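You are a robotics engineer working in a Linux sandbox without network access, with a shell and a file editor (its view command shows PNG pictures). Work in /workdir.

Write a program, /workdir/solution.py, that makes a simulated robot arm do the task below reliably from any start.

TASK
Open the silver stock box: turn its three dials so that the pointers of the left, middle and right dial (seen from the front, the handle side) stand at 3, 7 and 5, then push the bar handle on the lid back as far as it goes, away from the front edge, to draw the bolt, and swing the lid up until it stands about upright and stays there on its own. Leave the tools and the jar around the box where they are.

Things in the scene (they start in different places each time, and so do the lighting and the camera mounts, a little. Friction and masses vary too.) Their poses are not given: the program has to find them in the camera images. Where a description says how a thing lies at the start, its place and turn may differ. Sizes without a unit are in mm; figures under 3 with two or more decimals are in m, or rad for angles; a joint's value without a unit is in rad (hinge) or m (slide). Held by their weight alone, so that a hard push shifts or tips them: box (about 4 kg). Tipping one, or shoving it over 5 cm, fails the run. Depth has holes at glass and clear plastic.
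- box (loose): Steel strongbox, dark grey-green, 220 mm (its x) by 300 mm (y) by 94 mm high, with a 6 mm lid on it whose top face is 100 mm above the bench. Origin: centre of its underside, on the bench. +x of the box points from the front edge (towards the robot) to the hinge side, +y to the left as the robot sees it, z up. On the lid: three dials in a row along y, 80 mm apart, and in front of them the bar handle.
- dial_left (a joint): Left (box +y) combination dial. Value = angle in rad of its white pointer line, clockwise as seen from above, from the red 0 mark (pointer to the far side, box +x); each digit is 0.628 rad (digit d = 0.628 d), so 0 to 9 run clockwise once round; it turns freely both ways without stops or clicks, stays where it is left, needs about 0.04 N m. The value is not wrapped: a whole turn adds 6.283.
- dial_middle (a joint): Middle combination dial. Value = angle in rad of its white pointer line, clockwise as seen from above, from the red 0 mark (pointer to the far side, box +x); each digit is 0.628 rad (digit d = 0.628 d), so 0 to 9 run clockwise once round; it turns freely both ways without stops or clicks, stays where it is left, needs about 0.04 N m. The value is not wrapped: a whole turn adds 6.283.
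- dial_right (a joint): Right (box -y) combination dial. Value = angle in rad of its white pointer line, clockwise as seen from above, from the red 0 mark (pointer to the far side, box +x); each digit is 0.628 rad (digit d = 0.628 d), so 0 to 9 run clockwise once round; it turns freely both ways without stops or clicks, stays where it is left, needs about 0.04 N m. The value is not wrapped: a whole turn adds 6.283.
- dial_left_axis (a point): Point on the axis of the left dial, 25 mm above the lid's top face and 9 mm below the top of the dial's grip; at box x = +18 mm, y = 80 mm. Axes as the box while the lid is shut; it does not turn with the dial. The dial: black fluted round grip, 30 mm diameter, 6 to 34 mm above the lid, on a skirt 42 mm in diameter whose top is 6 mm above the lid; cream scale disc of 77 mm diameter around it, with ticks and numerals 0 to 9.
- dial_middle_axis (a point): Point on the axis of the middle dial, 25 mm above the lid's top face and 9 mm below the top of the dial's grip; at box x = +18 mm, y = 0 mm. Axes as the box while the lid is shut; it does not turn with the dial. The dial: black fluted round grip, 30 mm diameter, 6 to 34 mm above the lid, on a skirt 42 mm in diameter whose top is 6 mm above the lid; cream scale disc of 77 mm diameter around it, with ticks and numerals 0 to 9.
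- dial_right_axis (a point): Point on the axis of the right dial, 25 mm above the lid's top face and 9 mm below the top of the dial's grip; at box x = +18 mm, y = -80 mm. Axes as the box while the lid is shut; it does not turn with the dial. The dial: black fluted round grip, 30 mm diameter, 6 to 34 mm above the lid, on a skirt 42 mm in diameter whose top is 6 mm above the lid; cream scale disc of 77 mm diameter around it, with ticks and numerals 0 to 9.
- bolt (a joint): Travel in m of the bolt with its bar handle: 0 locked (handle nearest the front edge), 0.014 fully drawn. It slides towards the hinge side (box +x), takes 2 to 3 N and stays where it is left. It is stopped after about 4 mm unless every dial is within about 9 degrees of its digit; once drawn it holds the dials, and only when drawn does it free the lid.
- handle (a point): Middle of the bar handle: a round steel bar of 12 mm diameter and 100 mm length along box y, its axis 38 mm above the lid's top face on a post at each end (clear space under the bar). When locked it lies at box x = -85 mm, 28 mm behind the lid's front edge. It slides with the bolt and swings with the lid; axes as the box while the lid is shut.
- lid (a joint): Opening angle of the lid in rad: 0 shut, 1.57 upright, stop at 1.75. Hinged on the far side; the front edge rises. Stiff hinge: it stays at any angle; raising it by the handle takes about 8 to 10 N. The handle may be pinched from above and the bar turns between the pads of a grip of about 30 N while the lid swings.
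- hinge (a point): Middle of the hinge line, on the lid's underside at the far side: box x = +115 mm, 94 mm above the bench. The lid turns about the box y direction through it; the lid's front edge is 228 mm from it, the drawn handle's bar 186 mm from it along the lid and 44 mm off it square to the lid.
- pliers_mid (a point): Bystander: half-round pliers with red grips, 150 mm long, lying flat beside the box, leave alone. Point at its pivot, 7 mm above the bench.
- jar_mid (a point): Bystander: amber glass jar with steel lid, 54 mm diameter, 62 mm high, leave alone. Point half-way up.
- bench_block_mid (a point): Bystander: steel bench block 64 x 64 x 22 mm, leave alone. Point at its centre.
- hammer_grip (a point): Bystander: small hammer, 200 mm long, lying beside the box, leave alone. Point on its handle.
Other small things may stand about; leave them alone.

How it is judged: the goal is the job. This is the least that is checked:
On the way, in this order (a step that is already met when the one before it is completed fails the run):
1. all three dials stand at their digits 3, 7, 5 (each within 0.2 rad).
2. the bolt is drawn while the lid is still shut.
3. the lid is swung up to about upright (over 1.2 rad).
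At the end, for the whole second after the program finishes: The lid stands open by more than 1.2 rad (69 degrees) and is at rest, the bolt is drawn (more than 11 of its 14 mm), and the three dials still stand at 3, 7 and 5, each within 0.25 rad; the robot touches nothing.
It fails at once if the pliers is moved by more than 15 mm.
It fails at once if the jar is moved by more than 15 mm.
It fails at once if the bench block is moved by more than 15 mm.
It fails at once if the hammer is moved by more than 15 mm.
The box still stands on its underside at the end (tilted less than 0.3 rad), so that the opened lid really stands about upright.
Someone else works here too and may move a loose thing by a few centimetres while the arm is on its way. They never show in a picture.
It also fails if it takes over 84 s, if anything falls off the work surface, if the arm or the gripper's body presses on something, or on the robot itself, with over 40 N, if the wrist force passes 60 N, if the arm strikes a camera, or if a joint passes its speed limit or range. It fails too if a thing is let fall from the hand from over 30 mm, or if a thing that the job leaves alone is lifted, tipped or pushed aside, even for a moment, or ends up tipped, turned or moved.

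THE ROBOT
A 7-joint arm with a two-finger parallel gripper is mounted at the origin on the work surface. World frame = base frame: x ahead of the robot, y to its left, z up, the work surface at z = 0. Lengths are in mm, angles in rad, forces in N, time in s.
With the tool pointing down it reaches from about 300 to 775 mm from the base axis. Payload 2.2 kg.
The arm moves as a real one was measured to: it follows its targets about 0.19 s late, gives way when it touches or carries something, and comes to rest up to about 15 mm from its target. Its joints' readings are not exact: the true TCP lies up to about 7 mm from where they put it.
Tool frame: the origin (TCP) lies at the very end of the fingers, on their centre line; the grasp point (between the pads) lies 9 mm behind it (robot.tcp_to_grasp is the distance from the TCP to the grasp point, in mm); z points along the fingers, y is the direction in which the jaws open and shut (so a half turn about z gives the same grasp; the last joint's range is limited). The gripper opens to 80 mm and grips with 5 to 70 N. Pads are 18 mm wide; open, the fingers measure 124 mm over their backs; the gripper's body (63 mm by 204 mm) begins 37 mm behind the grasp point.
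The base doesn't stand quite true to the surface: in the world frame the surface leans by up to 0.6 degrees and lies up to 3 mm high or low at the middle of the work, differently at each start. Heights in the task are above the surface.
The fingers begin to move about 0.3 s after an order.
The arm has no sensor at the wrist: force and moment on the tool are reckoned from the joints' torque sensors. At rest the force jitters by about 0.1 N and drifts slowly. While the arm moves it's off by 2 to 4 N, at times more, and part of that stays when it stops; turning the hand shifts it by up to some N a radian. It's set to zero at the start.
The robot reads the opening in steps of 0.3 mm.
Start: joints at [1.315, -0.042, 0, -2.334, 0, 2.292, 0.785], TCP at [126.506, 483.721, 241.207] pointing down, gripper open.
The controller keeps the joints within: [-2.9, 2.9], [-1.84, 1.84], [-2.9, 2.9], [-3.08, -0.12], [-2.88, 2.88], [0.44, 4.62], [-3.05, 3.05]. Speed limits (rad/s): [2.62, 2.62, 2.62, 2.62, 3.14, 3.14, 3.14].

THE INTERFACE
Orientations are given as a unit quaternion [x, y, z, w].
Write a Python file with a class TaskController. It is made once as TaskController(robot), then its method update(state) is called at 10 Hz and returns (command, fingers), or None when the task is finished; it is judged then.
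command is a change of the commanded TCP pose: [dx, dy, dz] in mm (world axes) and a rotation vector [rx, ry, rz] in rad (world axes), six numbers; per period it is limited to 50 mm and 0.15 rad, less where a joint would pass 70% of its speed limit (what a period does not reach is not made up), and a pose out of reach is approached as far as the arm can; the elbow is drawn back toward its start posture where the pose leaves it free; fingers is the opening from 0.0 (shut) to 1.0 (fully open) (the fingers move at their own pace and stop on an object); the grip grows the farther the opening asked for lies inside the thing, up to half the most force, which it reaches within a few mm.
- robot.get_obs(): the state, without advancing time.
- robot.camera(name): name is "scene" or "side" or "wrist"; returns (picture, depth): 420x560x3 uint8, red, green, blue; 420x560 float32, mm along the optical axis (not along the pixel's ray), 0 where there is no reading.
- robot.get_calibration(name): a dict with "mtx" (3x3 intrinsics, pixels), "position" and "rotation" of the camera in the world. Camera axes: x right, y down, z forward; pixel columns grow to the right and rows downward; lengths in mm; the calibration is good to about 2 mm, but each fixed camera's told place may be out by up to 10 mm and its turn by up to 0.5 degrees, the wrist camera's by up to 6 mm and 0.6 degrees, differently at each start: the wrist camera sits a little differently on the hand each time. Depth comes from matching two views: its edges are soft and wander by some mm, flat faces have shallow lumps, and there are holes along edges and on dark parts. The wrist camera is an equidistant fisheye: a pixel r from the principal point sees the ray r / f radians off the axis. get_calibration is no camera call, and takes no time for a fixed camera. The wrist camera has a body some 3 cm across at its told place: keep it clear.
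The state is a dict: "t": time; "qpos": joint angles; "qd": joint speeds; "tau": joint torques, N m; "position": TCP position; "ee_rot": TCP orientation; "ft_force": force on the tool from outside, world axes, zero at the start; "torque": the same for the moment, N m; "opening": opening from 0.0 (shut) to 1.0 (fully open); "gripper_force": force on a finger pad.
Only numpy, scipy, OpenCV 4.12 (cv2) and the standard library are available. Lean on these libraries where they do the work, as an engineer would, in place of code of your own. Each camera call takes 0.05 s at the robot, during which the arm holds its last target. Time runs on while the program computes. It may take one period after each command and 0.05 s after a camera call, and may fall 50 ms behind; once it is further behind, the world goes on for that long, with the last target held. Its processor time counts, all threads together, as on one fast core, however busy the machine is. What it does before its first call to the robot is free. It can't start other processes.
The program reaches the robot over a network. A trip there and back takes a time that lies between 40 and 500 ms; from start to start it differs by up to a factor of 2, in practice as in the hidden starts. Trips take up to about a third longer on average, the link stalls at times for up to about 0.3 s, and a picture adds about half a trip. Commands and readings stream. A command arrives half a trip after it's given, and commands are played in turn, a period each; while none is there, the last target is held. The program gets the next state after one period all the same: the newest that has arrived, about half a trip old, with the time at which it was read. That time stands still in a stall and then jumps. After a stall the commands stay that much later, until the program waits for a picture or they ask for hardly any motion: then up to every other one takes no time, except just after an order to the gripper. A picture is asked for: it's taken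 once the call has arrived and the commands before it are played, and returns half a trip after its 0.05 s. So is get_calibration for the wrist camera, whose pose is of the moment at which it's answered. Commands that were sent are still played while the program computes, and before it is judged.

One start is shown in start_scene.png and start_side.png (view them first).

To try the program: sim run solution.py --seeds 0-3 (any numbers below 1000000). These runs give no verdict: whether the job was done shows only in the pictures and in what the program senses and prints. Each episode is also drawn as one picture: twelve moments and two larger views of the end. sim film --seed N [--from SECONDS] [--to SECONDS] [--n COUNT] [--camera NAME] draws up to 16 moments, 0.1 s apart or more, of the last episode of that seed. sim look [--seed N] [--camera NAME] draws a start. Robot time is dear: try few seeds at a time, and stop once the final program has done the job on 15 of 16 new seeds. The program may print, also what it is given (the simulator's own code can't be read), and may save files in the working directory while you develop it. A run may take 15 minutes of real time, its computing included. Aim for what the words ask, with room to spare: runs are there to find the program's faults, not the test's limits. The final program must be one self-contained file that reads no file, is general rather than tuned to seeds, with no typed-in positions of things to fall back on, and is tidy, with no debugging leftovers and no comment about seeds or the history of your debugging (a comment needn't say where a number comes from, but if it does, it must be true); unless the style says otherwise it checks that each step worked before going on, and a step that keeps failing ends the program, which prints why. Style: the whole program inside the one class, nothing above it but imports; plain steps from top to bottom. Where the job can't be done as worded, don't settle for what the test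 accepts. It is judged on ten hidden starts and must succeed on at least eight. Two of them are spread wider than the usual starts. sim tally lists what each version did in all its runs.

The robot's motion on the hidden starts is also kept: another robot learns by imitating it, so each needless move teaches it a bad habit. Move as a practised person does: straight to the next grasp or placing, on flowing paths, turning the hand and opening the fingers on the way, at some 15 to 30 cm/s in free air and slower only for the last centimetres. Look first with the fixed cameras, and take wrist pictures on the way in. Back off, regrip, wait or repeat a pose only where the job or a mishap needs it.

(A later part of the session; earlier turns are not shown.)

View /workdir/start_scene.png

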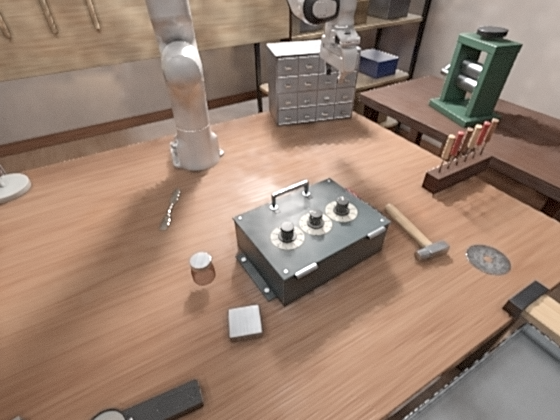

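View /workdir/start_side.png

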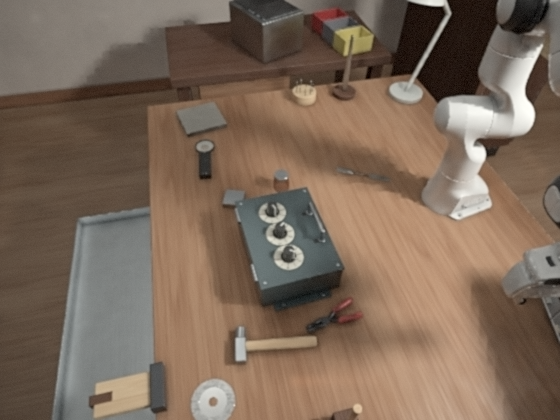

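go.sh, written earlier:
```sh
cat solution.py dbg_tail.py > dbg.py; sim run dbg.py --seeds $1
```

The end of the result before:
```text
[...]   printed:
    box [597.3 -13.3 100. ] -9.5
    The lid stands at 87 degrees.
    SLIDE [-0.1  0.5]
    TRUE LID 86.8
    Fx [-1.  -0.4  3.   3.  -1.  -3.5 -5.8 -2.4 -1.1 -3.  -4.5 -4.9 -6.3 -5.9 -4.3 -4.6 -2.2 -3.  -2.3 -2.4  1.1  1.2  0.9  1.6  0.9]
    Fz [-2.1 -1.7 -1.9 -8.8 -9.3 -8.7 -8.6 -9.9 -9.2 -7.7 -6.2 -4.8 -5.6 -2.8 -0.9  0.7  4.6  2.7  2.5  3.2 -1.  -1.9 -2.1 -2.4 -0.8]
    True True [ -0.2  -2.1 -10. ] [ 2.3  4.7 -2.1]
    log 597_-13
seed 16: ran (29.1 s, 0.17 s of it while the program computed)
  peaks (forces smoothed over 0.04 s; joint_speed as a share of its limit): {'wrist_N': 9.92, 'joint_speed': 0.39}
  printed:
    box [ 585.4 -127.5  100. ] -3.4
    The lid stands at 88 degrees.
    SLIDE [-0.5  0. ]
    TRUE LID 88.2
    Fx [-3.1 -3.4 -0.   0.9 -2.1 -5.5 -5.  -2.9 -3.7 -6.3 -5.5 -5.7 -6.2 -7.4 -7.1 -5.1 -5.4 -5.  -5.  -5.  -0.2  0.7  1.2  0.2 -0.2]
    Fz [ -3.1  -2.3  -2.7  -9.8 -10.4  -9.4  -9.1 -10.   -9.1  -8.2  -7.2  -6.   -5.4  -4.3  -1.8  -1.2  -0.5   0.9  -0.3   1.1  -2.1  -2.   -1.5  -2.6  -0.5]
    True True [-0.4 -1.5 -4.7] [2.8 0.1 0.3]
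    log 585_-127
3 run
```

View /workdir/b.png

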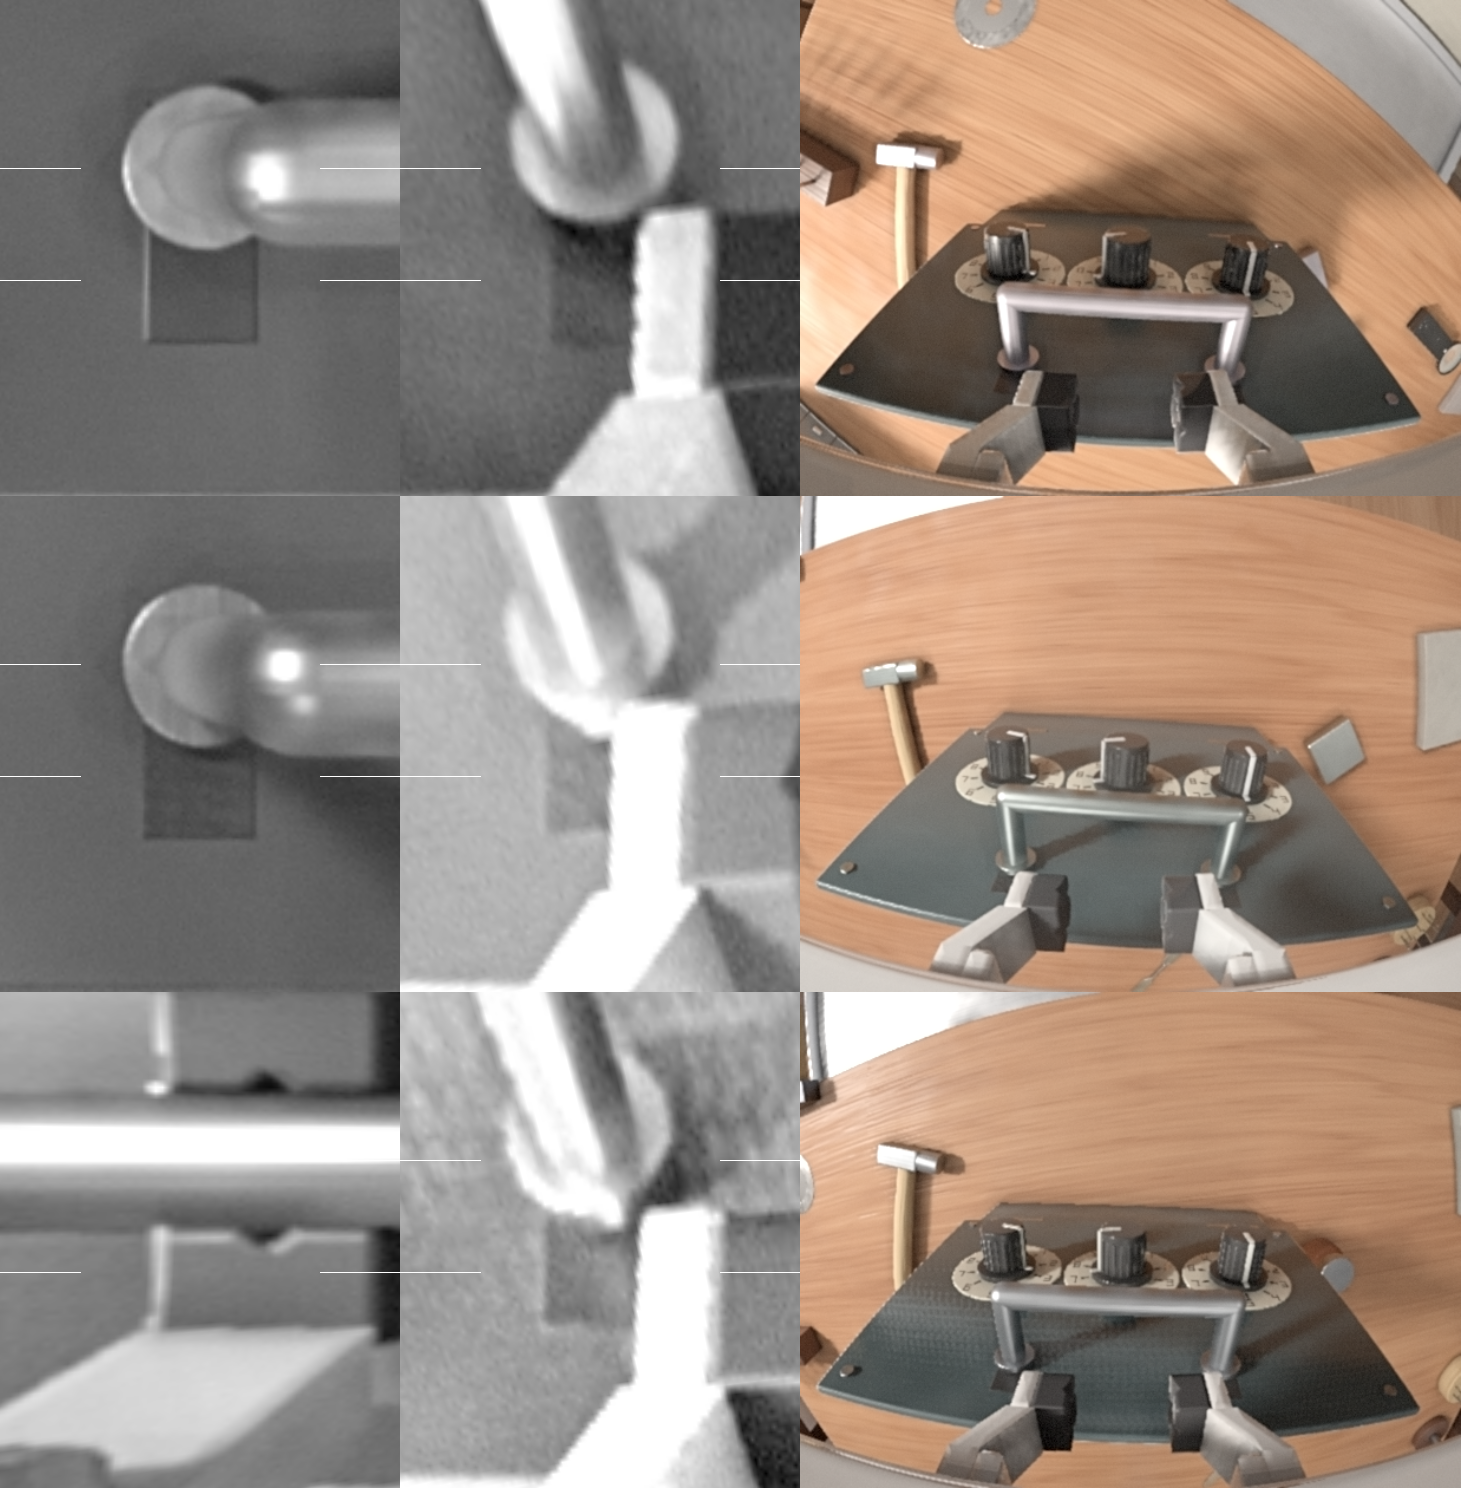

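```bash
cd /workdir; cat solution.py dbg_tail.py fa.py > ta.py; sim run ta.py --seeds 13 | grep -v -E 'look T|^ *(Fx|Fz|grip|gap)'; awk 'length>120' solution.py; sed -n 1,235p solution.py
```

```text
seed 13: ran (33.73 s, 0.11 s of it while the program computed)
  peaks (forces smoothed over 0.04 s; joint_speed as a share of its limit): {'wrist_N': 17.96, 'joint_speed': 0.38}
  printed:
    box [561.  146.1 100. ] -3.8
    5.1 close False gap 26.1 gf 6 err [  4.2 -10.2  14.2] F [ 0.2 -3.3 12.7] yawerr 0.0
    Looking again: the left dial cannot be gripped.
    9.0 close True gap 29.0 gf 35 err [-0.9  1.6 -2.2] F [4.2 4.4 1.1] yawerr 0.5
    12.9 close True gap 29.0 gf 35 err [-0.9 -1.  -1.3] F [0.5 0.3 3.8] yawerr -0.3
    16.6 close True gap 29.0 gf 35 err [-0.7 -0.5 -1.4] F [ 2.3 -0.2  1.5] yawerr -0.4
    20.9 close True gap 10.9 gf 35 err [ 0.1 -2.8 -1.1] F [ 1.3 -1.6  1. ] yawerr 0.9
    The lid stands at 44 degrees.
    27.9 close True gap 11.5 gf 11 err [-0.8 -2.3 -1.9] F [-9.3 -0.6  5.6] yawerr -0.3
    The lid stands at 89 degrees.
    SLIDE [ 1.  -0.3]
    TRUE LID 89.1
     -3.6 -3.7 -3.6  0.5  0.6  0.6  0.9  1.6]
      -6.7  -6.5  -4.8  -2.3   0.6  -0.5   0.2   0.2   0.8  -1.   -0.9  -1.3  -2.   -1.1]
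      5.4  5.4  5.4  0.   0.   0.   0.   0. ]
     11.8 11.8 11.8 25.6 27.9 27.9 27.9 27.9]
    log 561_146
seed 13 drawn, picture: /workdir/pics/film_39_13.png
1 run
import cv2
import numpy as np
from scipy.ndimage import gaussian_filter1d, map_coordinates
from scipy.optimize import least_squares
from scipy.spatial.transform import Rotation


class TaskController:
    """Sets the three dials of the stock box, draws its bolt and swings its lid up.

    Lengths are in mm, angles in rad. The lid frame has the box's axes and its origin in the
    middle of the shut lid's top face. A hand pose is [x, y, z, yaw, lean]: the TCP in the world,
    the hand's turn about the vertical (not wrapped) and its lean about the hinge direction.
    Every step that moves the arm is a generator that yields one command per period.
    """

    PERIOD = 0.1
    TRIES = 3

    # The box, in the lid frame.
    DIAL_NAMES = ("left", "middle", "right")
    DIALS = np.array([[18.0, 80.0, 0.0], [18.0, 0.0, 0.0], [18.0, -80.0, 0.0]])
    CODE = np.array([3, 7, 5]) * np.pi / 5
    LID_HEIGHT = 100.0  # over the bench
    DISC_RADIUS = 38.5
    KNOB_TOP = 34.0
    KNOB_WIDTH = 30.0
    BAR = np.array([-85.0, 0.0, 38.0])
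    BAR_WIDTH = 12.0
    BOLT_TRAVEL = 14.0
    HINGE = np.array([115.0, 0.0, -6.0])

    # The arm and its hand.
    LINKS = ((0, 333, 0), (0, 0, -1), (0, 316, 1), (82.5, 0, 1),
             (-82.5, 384, -1), (0, 0, 1), (88, 0, 1))  # modified DH: a, d, alpha in quarter turns
    TOOL_LENGTH = 219.2  # last joint's origin to TCP
    WRIST_REACH = 710.0  # shoulder to wrist, with the elbow still bent
    YAW_RANGE = (-1.9, 3.4)  # hand yaw from the radial direction
    YAW_OFFSET = 0.04  # the hand's true yaw less its reading
    YAW_STICTION = 0.025  # how far a turn of the hand stops short
    STICTION = np.array([0, 0, 0, 0.014, 0, 0.024, 0])  # how far elbow and wrist stop short
    JAW_SPAN = 80.0
    JAW_DELAY = 0.3
    PAD_SIDE, PAD_BACK = 8.7, -18.0  # tool x and z of the pad faces that the wrist camera sees

    # The way the job is done.
    TRAVEL_SPEED = 270.0
    TURN_SPEED = 1.35
    VIEWPOINTS = np.array([[18, 50, 92], [5, 25, 105], [30, 0, 150]])  # TCP places that show all dials
    DIAL_TOLERANCE = 0.085
    KNOB_GRIP_HEIGHT = 17.0  # TCP over the lid
    JAW_ROOM = 12.0  # on each side of a thing, on the way down to it
    BAR_DEPTH = 13.5  # bar's axis behind the TCP when it is pinched
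    BAR_ROLL = 4.5  # how far it rolls towards the fingertips per rad of swing
    LIFTING_SQUEEZE, PUSHING_SQUEEZE = 0.9, 0.45  # how far inside the bar the jaws are sent
    LIFTING_SAG = 8.0  # how far the arm gives way under the lid's first, upward stretch
    FULL_SWING = 1.6  # the arm gives way, so the lid ends a little short of this
    LEAST_SWING = 1.33
    LEAN_FROM = 1.41  # the hand leans by any swing beyond this, to keep its body off the lid's edge
    OPEN_ENOUGH = 1.27

    def __init__(self, robot):
        self.robot = robot
        self.steps = self.job()

    def update(self, state):
        self.state = state
        try:
            return next(self.steps, None)
        except RuntimeError as reason:
            print(f"Stopped: {reason}.")
            return None

    # ------------------------------------------------------------------ the job

    def job(self):
        self.take_stock()
        self.find_box()
        yield from self.survey()
        yield from self.unlock()
        yield from self.open_lid()

    def take_stock(self):
        """Notes where the hand is and how the wrist camera is said to sit on it."""
        position, rot = self.state["position"], Rotation.from_quat(self.state["ee_rot"])
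        ahead = rot.apply([1, 0, 0])
        self.pose = np.r_[position, np.arctan2(ahead[1], ahead[0]), 0.0]
        self.jaws = self.JAW_SPAN
        self.sent = (position, rot)
        self.last_point = position
        self.joint_heading = np.zeros(7)
        self.joint_lead = np.zeros(7)
        camera = self.robot.get_calibration("wrist")
        self.mtx = camera["mtx"]
        self.mount_pos = rot.inv().apply(camera["position"] - position)
        self.mount_rot = rot.inv() * Rotation.from_quat(camera["rotation"])
        self.mount_checked = False

    def survey(self):
        """Goes over the dials, finds the box with the wrist camera and reads the pointers."""
        self.jaws = self.KNOB_WIDTH + 2 * self.JAW_ROOM
        for viewpoint in self.VIEWPOINTS:
            change = np.r_[self.in_world(viewpoint), self.box_yaw() - self.YAW_OFFSET, 0] - self.pose
            yield from self.glide(self.leg(change, self.duration(change) + 0.4, ramp=0.9))
            if (yield from self.look(search=True)):
                self.pointers = np.array([self.read_pointer(dial) for dial in range(3)])
                if not np.isnan(self.pointers).any():
                    return
        raise RuntimeError("the dials cannot be read")

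    def unlock(self):
        """Sets the dials and draws the bolt. Ends with the bar in the hand."""
        for _ in range(self.TRIES):
            for dial in range(3):
                yield from self.set_dial(dial)
            if not (yield from self.grip_bar()):
                trouble = "the handle cannot be gripped"
            elif not (yield from self.draw_bolt()):
                trouble = "the bolt does not go back"
            else:
                return
            yield from self.start_over(trouble)
        raise RuntimeError(trouble)

    def set_dial(self, dial):
        for _ in range(self.TRIES):
            if abs(self.dial_error(dial)) < self.DIAL_TOLERANCE:
                return
            if not (yield from self.grip_knob(dial)):
                trouble = f"the {self.DIAL_NAMES[dial]} dial cannot be gripped"
            elif not (yield from self.turn_knob(dial)):
                trouble = f"the {self.DIAL_NAMES[dial]} dial does not follow the hand"
            else:
                yield from self.let_go()
                return
            yield from self.start_over(trouble)
        raise RuntimeError(trouble)

    def grip_knob(self, dial):
        """Grips a knob, the hand turned no more than is needed to keep the turn in the wrist's range."""
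        point = self.in_world(self.DIALS[dial] + [0, 0, self.KNOB_GRIP_HEIGHT])
        turn = -self.dial_error(dial)
        low, high = np.arctan2(point[1], point[0]) + np.array(self.YAW_RANGE)
        yaw = np.clip(self.pose[3], low - min(turn, 0), high - max(turn, 0))
        return (yield from self.pinch(np.r_[point, yaw, 0], self.KNOB_WIDTH, clearance=36))

    def turn_knob(self, dial):
        """Turns the held knob to its digit. True once the pointer is seen to stand there."""
        for _ in range(self.TRIES):
            turn = -self.dial_error(dial)
            yield from self.glide(self.leg([0, 0, 0, turn + np.sign(turn) * self.YAW_STICTION, 0]))
            if not (yield from self.look()):
                return False
            self.pointers[dial] = self.read_pointer(dial)
            error = abs(self.dial_error(dial))
            if error < self.DIAL_TOLERANCE:
                return True
            if np.isnan(error) or error > 0.5:
                return False
        return False

    def grip_bar(self):
        """Pinches the bar of the shut lid from above."""
        point = self.in_world(self.BAR - [0, 0, self.BAR_DEPTH])
        return (yield from self.pinch(np.r_[point, self.bar_yaw(), 0], self.BAR_WIDTH, clearance=40))

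    def draw_bolt(self):
        """Pushes the bar back to its stop. True if it is then seen to have gone the whole way."""
        for push in (self.BOLT_TRAVEL + 5, 4):
            yield from self.glide(self.leg(np.r_[self.lid_rot.apply([push, 0, 0]), 0, 0], 0.7))
            if not (yield from self.look()):
                return False
            travel = self.in_lid(self.state["position"])[0] - self.BAR[0]
            if travel > self.BOLT_TRAVEL - 2:
                return True
            if travel < self.BOLT_TRAVEL / 2:
                return False
        return False

    def open_lid(self):
        """Swings the lid as near upright as the arm reaches, lets go and checks that it stays."""
        ends = np.arange(self.FULL_SWING, self.LEAST_SWING, -0.01)
        end = next((angle for angle in ends if self.reaches(self.swing_pose(angle, angle))), self.LEAST_SWING)
        angle, holding = 0.0, True
        for _ in range(self.TRIES):
            if not holding:
                holding = yield from self.pinch(self.swing_pose(angle, end), self.BAR_WIDTH, clearance=60)
            if holding:
                yield from self.swing(angle, end)
            yield from self.leave_bar()
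            angle, holding = self.lid_angle(), False
            print(f"The lid stands at {np.degrees(angle):.0f} degrees.")
            if angle > self.OPEN_ENOUGH:
                return
        raise RuntimeError("the lid does not come up")

    def swing(self, start, end):
        """Carries the bar round the hinge; breaks off if the bar is lost or the lid sticks.

        A firm grip would brake the bar as it turns between the pads, and the extra push can shove
        the box along the bench. So the grip is light, and lighter still once there is little to lift.
        """
        offset, blend = self.pose - self.swing_pose(start, end), 0.0
        free_force = self.state["ft_force"]
        for share in self.profile(1.0 + 1.4 * (end - start), ramp=0.7):
            angle = start + share * (end - start)
            sag = self.LIFTING_SAG * max(1 - angle, 0)
            blend += 0.3 * (1 - blend)
            self.pose = self.swing_pose(angle, end) + (1 - blend) * offset + [0, 0, blend * sag, 0, 0]
            self.jaws = self.BAR_WIDTH - (self.LIFTING_SQUEEZE if angle < 0.7 else self.PUSHING_SQUEEZE)
            yield self.command()
            if self.gap() < self.BAR_WIDTH / 2 or np.linalg.norm(self.state["ft_force"] - free_force) > 28:
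                break
        yield from self.settle()

    def leave_bar(self):
        """Takes the load off the bar while the jaws open, then lifts the hand clear of the lid."""
        self.jaws = self.BAR_WIDTH + 16
        give = self.state["position"] - self.pose[:3]
        yield from self.glide(
            self.leg(np.r_[0.7 * give, 0, 0], 0.4),
            self.leg([0, 0, 60, 0, 0], 0.9, start=0.4),
            self.leg([0, 0, 0, 0, -self.pose[4]], 0.7, start=0.6),
        )
        yield from self.wait(2)

    def start_over(self, trouble):
        """After a mishap: lets go, lifts the hand clear and looks at the box afresh."""
        print(f"Looking again: {trouble}.")
        yield from self.let_go()
        yield from self.glide(self.leg([0, 0, 55, 0, 0]))
        yield from self.survey()

    # ------------------------------------------------------------------ geometry
```

```bash
cd /workdir; python3 - <<'E'
s=open('solution.py').read()
def rep(a,b):
    global s
    assert s.count(a)==1,a
    s=s.replace(a,b)
rep("if self.gap() < self.BAR_WIDTH / 2 or np","if self.state[\"gripper_force\"] < 1 or np")
rep('''            if not (yield from self.look()):
                return False
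            travel =''','''            yield from self.look()
            travel =''')
rep("True if it is then seen to have gone the whole way.","True if the hand has then gone the whole way on the lid.")
rep("# how far it rolls towards the fingertips per rad of swing","# allowance per rad of swing for its rolling towards the fingertips")
rep("# how far the arm gives way under the lid's first, upward stretch","# allowance for the arm giving way in the first, upward part of the swing")
rep('''    def set_dial(self, dial):
''','''    def set_dial(self, dial):
        """Brings one dial to its digit, unless it stands there already."""
''')
open('solution.py','w').write(s)
import pickle,glob
for f in sorted(glob.glob('logs/5*.pkl')):
    log,_=pickle.load(open(f,'rb')); g=[l[0]['gripper_force'] for l in log if 11<l[2]<12]
    if g: print(f,round(min(g),1))
E
sim run solution.py --seeds 100-107
```

```text
logs/516_63.pkl 5.4
logs/561_146.pkl 5.4
logs/580_163.pkl 5.6
logs/585_-127.pkl 5.4
logs/597_-13.pkl 5.8
seed 100: ran (24.63 s)
  peaks (forces smoothed over 0.04 s; joint_speed as a share of its limit): {'wrist_N': 10.01, 'joint_speed': 0.4}
  printed:
    The lid stands at 88 degrees.
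seed 101: ran (25.68 s, 0.05 s of it while the program computed)
  peaks (forces smoothed over 0.04 s; joint_speed as a share of its limit): {'wrist_N': 11.5, 'joint_speed': 0.4}
  printed:
    The lid stands at 91 degrees.
seed 102: ran (24.65 s, 0.05 s of it while the program computed)
  peaks (forces smoothed over 0.04 s; joint_speed as a share of its limit): {'wrist_N': 10.05, 'joint_speed': 0.39}
  printed:
    The lid stands at 91 degrees.
seed 103: ran (25.78 s, 0.07 s of it while the program computed)
  peaks (forces smoothed over 0.04 s; joint_speed as a share of its limit): {'wrist_N': 10.04, 'joint_speed': 0.4}
  printed:
    The lid stands at 90 degrees.
seed 104: ran (24.23 s, 0.06 s of it while the program computed)
  peaks (forces smoothed over 0.04 s; joint_speed as a share of its limit): {'wrist_N': 9.91, 'joint_speed': 0.38}
  printed:
    The lid stands at 91 degrees.
seed 105: ran (25.32 s, 0.07 s of it while the program computed)
  peaks (forces smoothed over 0.04 s; joint_speed as a share of its limit): {'wrist_N': 9.9, 'joint_speed': 0.38}
  printed:
    The lid stands at 86 degrees.
seed 106: ran (25.24 s, 0.05 s of it while the program computed)
  peaks (forces smoothed over 0.04 s; joint_speed as a share of its limit): {'wrist_N': 10.08, 'joint_speed': 0.41}
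  printed:
    The lid stands at 89 degrees.
seed 107: ran (25.45 s, 0.08 s of it while the program computed)
  peaks (forces smoothed over 0.04 s; joint_speed as a share of its limit): {'wrist_N': 9.96, 'joint_speed': 0.39}
  printed:
    The lid stands at 88 degrees.
seed 100 drawn, picture: /workdir/pics/film_47_100.png
seed 101 drawn, picture: /workdir/pics/film_47_101.png
seed 102 drawn, picture: /workdir/pics/film_47_102.png
seed 103 drawn, picture: /workdir/pics/film_47_103.png
seed 104 drawn, picture: /workdir/pics/film_47_104.png
seed 105 drawn, picture: /workdir/pics/film_47_105.png
seed 106 drawn, picture: /workdir/pics/film_47_106.png
seed 107 drawn, picture: /workdir/pics/film_47_107.png
8 run
```

```bash
cd /workdir; sim run solution.py --seeds 108-115 | grep -v drawn; python3 - <<'E'
import cv2,glob,numpy as np
T=[]
for s in range(100,116):
    im=cv2.imread(sorted(glob.glob('pics/film_*_%d.png'%s))[-1])
    a,m,b=im[:225,:300],im[225:450,900:1200],im[450:675,900:1200]
    d=np.clip(cv2.absdiff(a,b).astype(int)*3,0,255).astype('u1')
    t=np.hstack([cv2.resize(x[60:210,60:260],(300,225),interpolation=cv2.INTER_CUBIC) for x in(a,b,d)])
    cv2.putText(t,str(s),(5,20),0,.7,(0,255,255),2);T.append(t)
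cv2.imwrite('b.png',np.hstack([np.vstack(T[:8]),np.vstack(T[8:])]))
E
```

View /workdir/b.png

```text
seed 108: ran (26.15 s, 0.05 s of it while the program computed)
  peaks (forces smoothed over 0.04 s; joint_speed as a share of its limit): {'wrist_N': 10.16, 'joint_speed': 0.41}
  printed:
    The lid stands at 91 degrees.
seed 109: ran (25.07 s, 0.05 s of it while the program computed)
  peaks (forces smoothed over 0.04 s; joint_speed as a share of its limit): {'wrist_N': 10.22, 'joint_speed': 0.4}
  printed:
    The lid stands at 91 degrees.
seed 110: ran (26.07 s)
  peaks (forces smoothed over 0.04 s; joint_speed as a share of its limit): {'wrist_N': 9.89, 'joint_speed': 0.39}
  printed:
    The lid stands at 86 degrees.
seed 111: ran (25.49 s, 0.05 s of it while the program computed)
  peaks (forces smoothed over 0.04 s; joint_speed as a share of its limit): {'wrist_N': 9.85, 'joint_speed': 0.4}
  printed:
    The lid stands at 90 degrees.
seed 112: ran (25.76 s)
  peaks (forces smoothed over 0.04 s; joint_speed as a share of its limit): {'wrist_N': 10.21, 'joint_speed': 0.4}
  printed:
    The lid stands at 90 degrees.
seed 113: ran (25.09 s, 0.05 s of it while the program computed)
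  peaks (forces smoothed over 0.04 s; joint_speed as a share of its limit): {'wrist_N': 9.85, 'joint_speed': 0.41}
  printed:
    The lid stands at 90 degrees.
seed 114: ran (25.65 s)
  peaks (forces smoothed over 0.04 s; joint_speed as a share of its limit): {'wrist_N': 10.05, 'joint_speed': 0.39}
  printed:
    The lid stands at 87 degrees.
seed 115: ran (23.97 s, 0.06 s of it while the program computed)
  peaks (forces smoothed over 0.04 s; joint_speed as a share of its limit): {'wrist_N': 9.86, 'joint_speed': 0.39}
  printed:
    The lid stands at 90 degrees.
8 run
```

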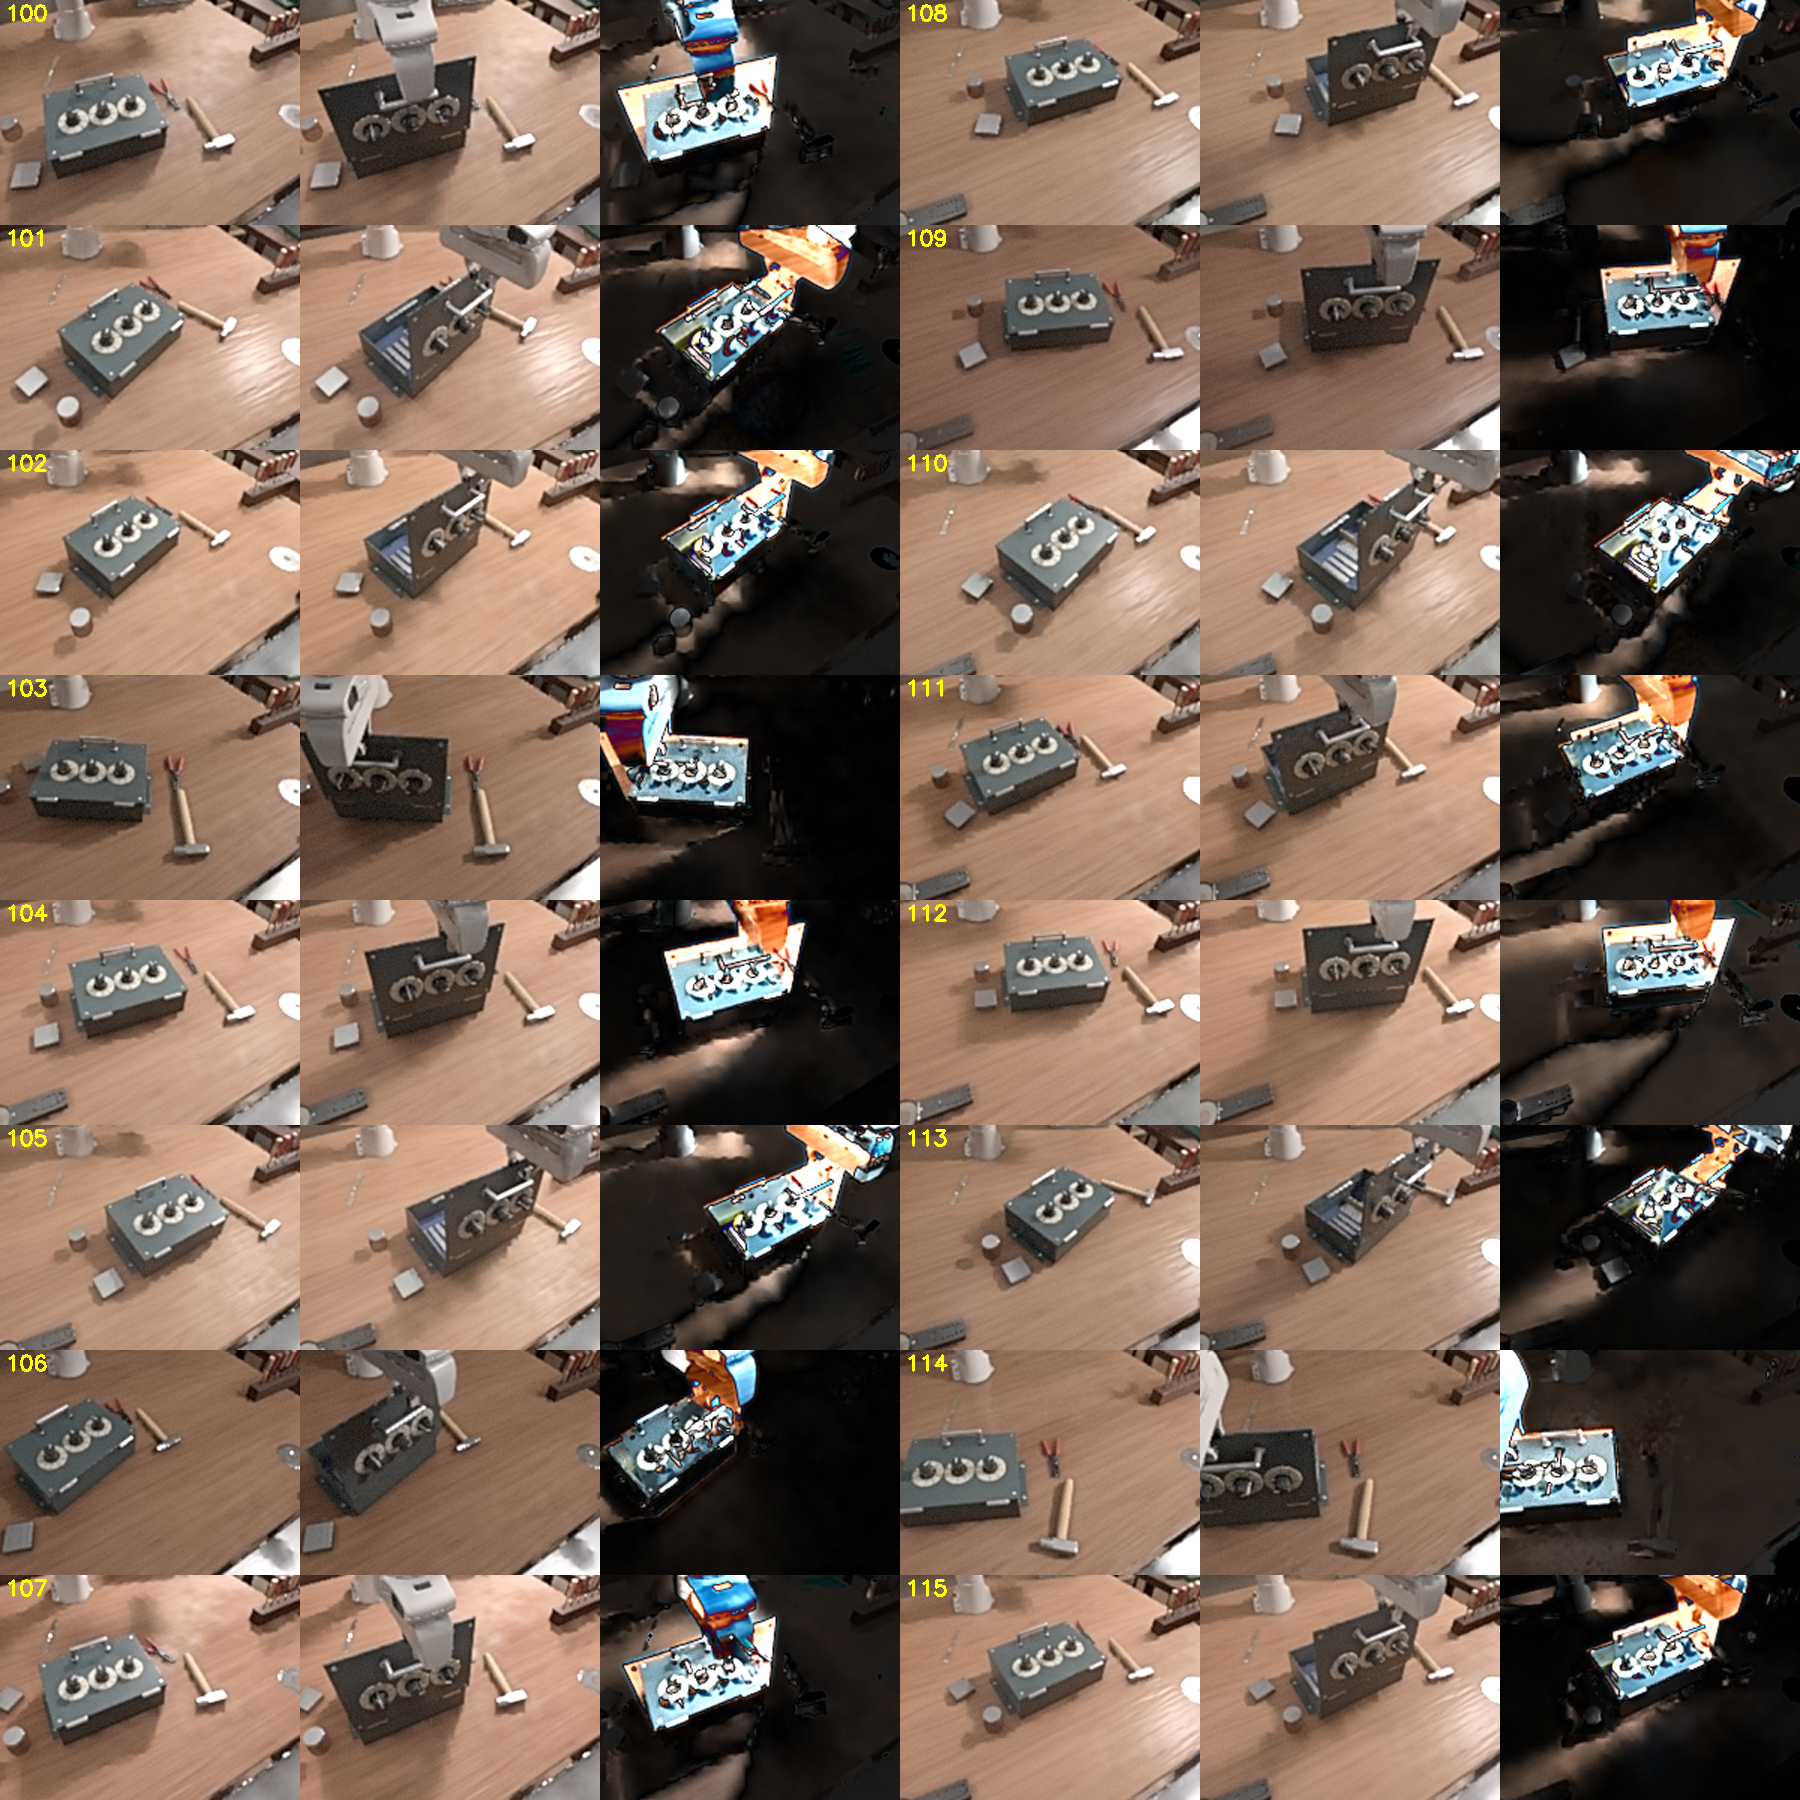

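```bash
cd /workdir; mkdir -p dev; mv probe*.py v*.py kin.py sv.py f?.py t?.py dbg*.py go.sh o_*.txt d0_* d1_* a*.png b.png bolt_* logs old dev/; rm -rf __pycache__; ls; sim tally | tail -8; grep -n -i -E 'seed|debug|pickle|open\(' solution.py
```

```text
dev
pics
solution.py
start_scene.png
start_side.png
version 8, dbg.py: 4 runs, on seeds 15-18; peak wrist force 12 N, highest fall 0 mm, largest shift of a thing to be left alone 0 mm
version 9, tc.py: 3 runs, on seeds 16-18; peak wrist force 12 N, highest fall 0 mm, largest shift of a thing to be left alone 0 mm
version 10, td.py: 1 runs, on seeds 18; peak wrist force 12 N, highest fall 0 mm, largest shift of a thing to be left alone 0 mm
version 11, te.py: 1 runs, on seeds 18; peak wrist force 11 N, highest fall 0 mm, largest shift of a thing to be left alone 0 mm
version 12, dbg.py: 4 runs, on seeds 6,11,16,18; peak wrist force 11 N, highest fall 0 mm, largest shift of a thing to be left alone 0 mm
version 13, tc.py: 3 runs, on seeds 6,16,18; peak wrist force 10 N, highest fall 0 mm, largest shift of a thing to be left alone 0 mm
version 14, ta.py: 1 runs, on seeds 13; peak wrist force 18 N, highest fall 0 mm, largest shift of a thing to be left alone 0 mm
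version 15, solution.py as it stands: 16 runs, on seeds 100-115; peak wrist force 12 N, highest fall 0 mm, largest shift of a thing to be left alone 0 mm
```

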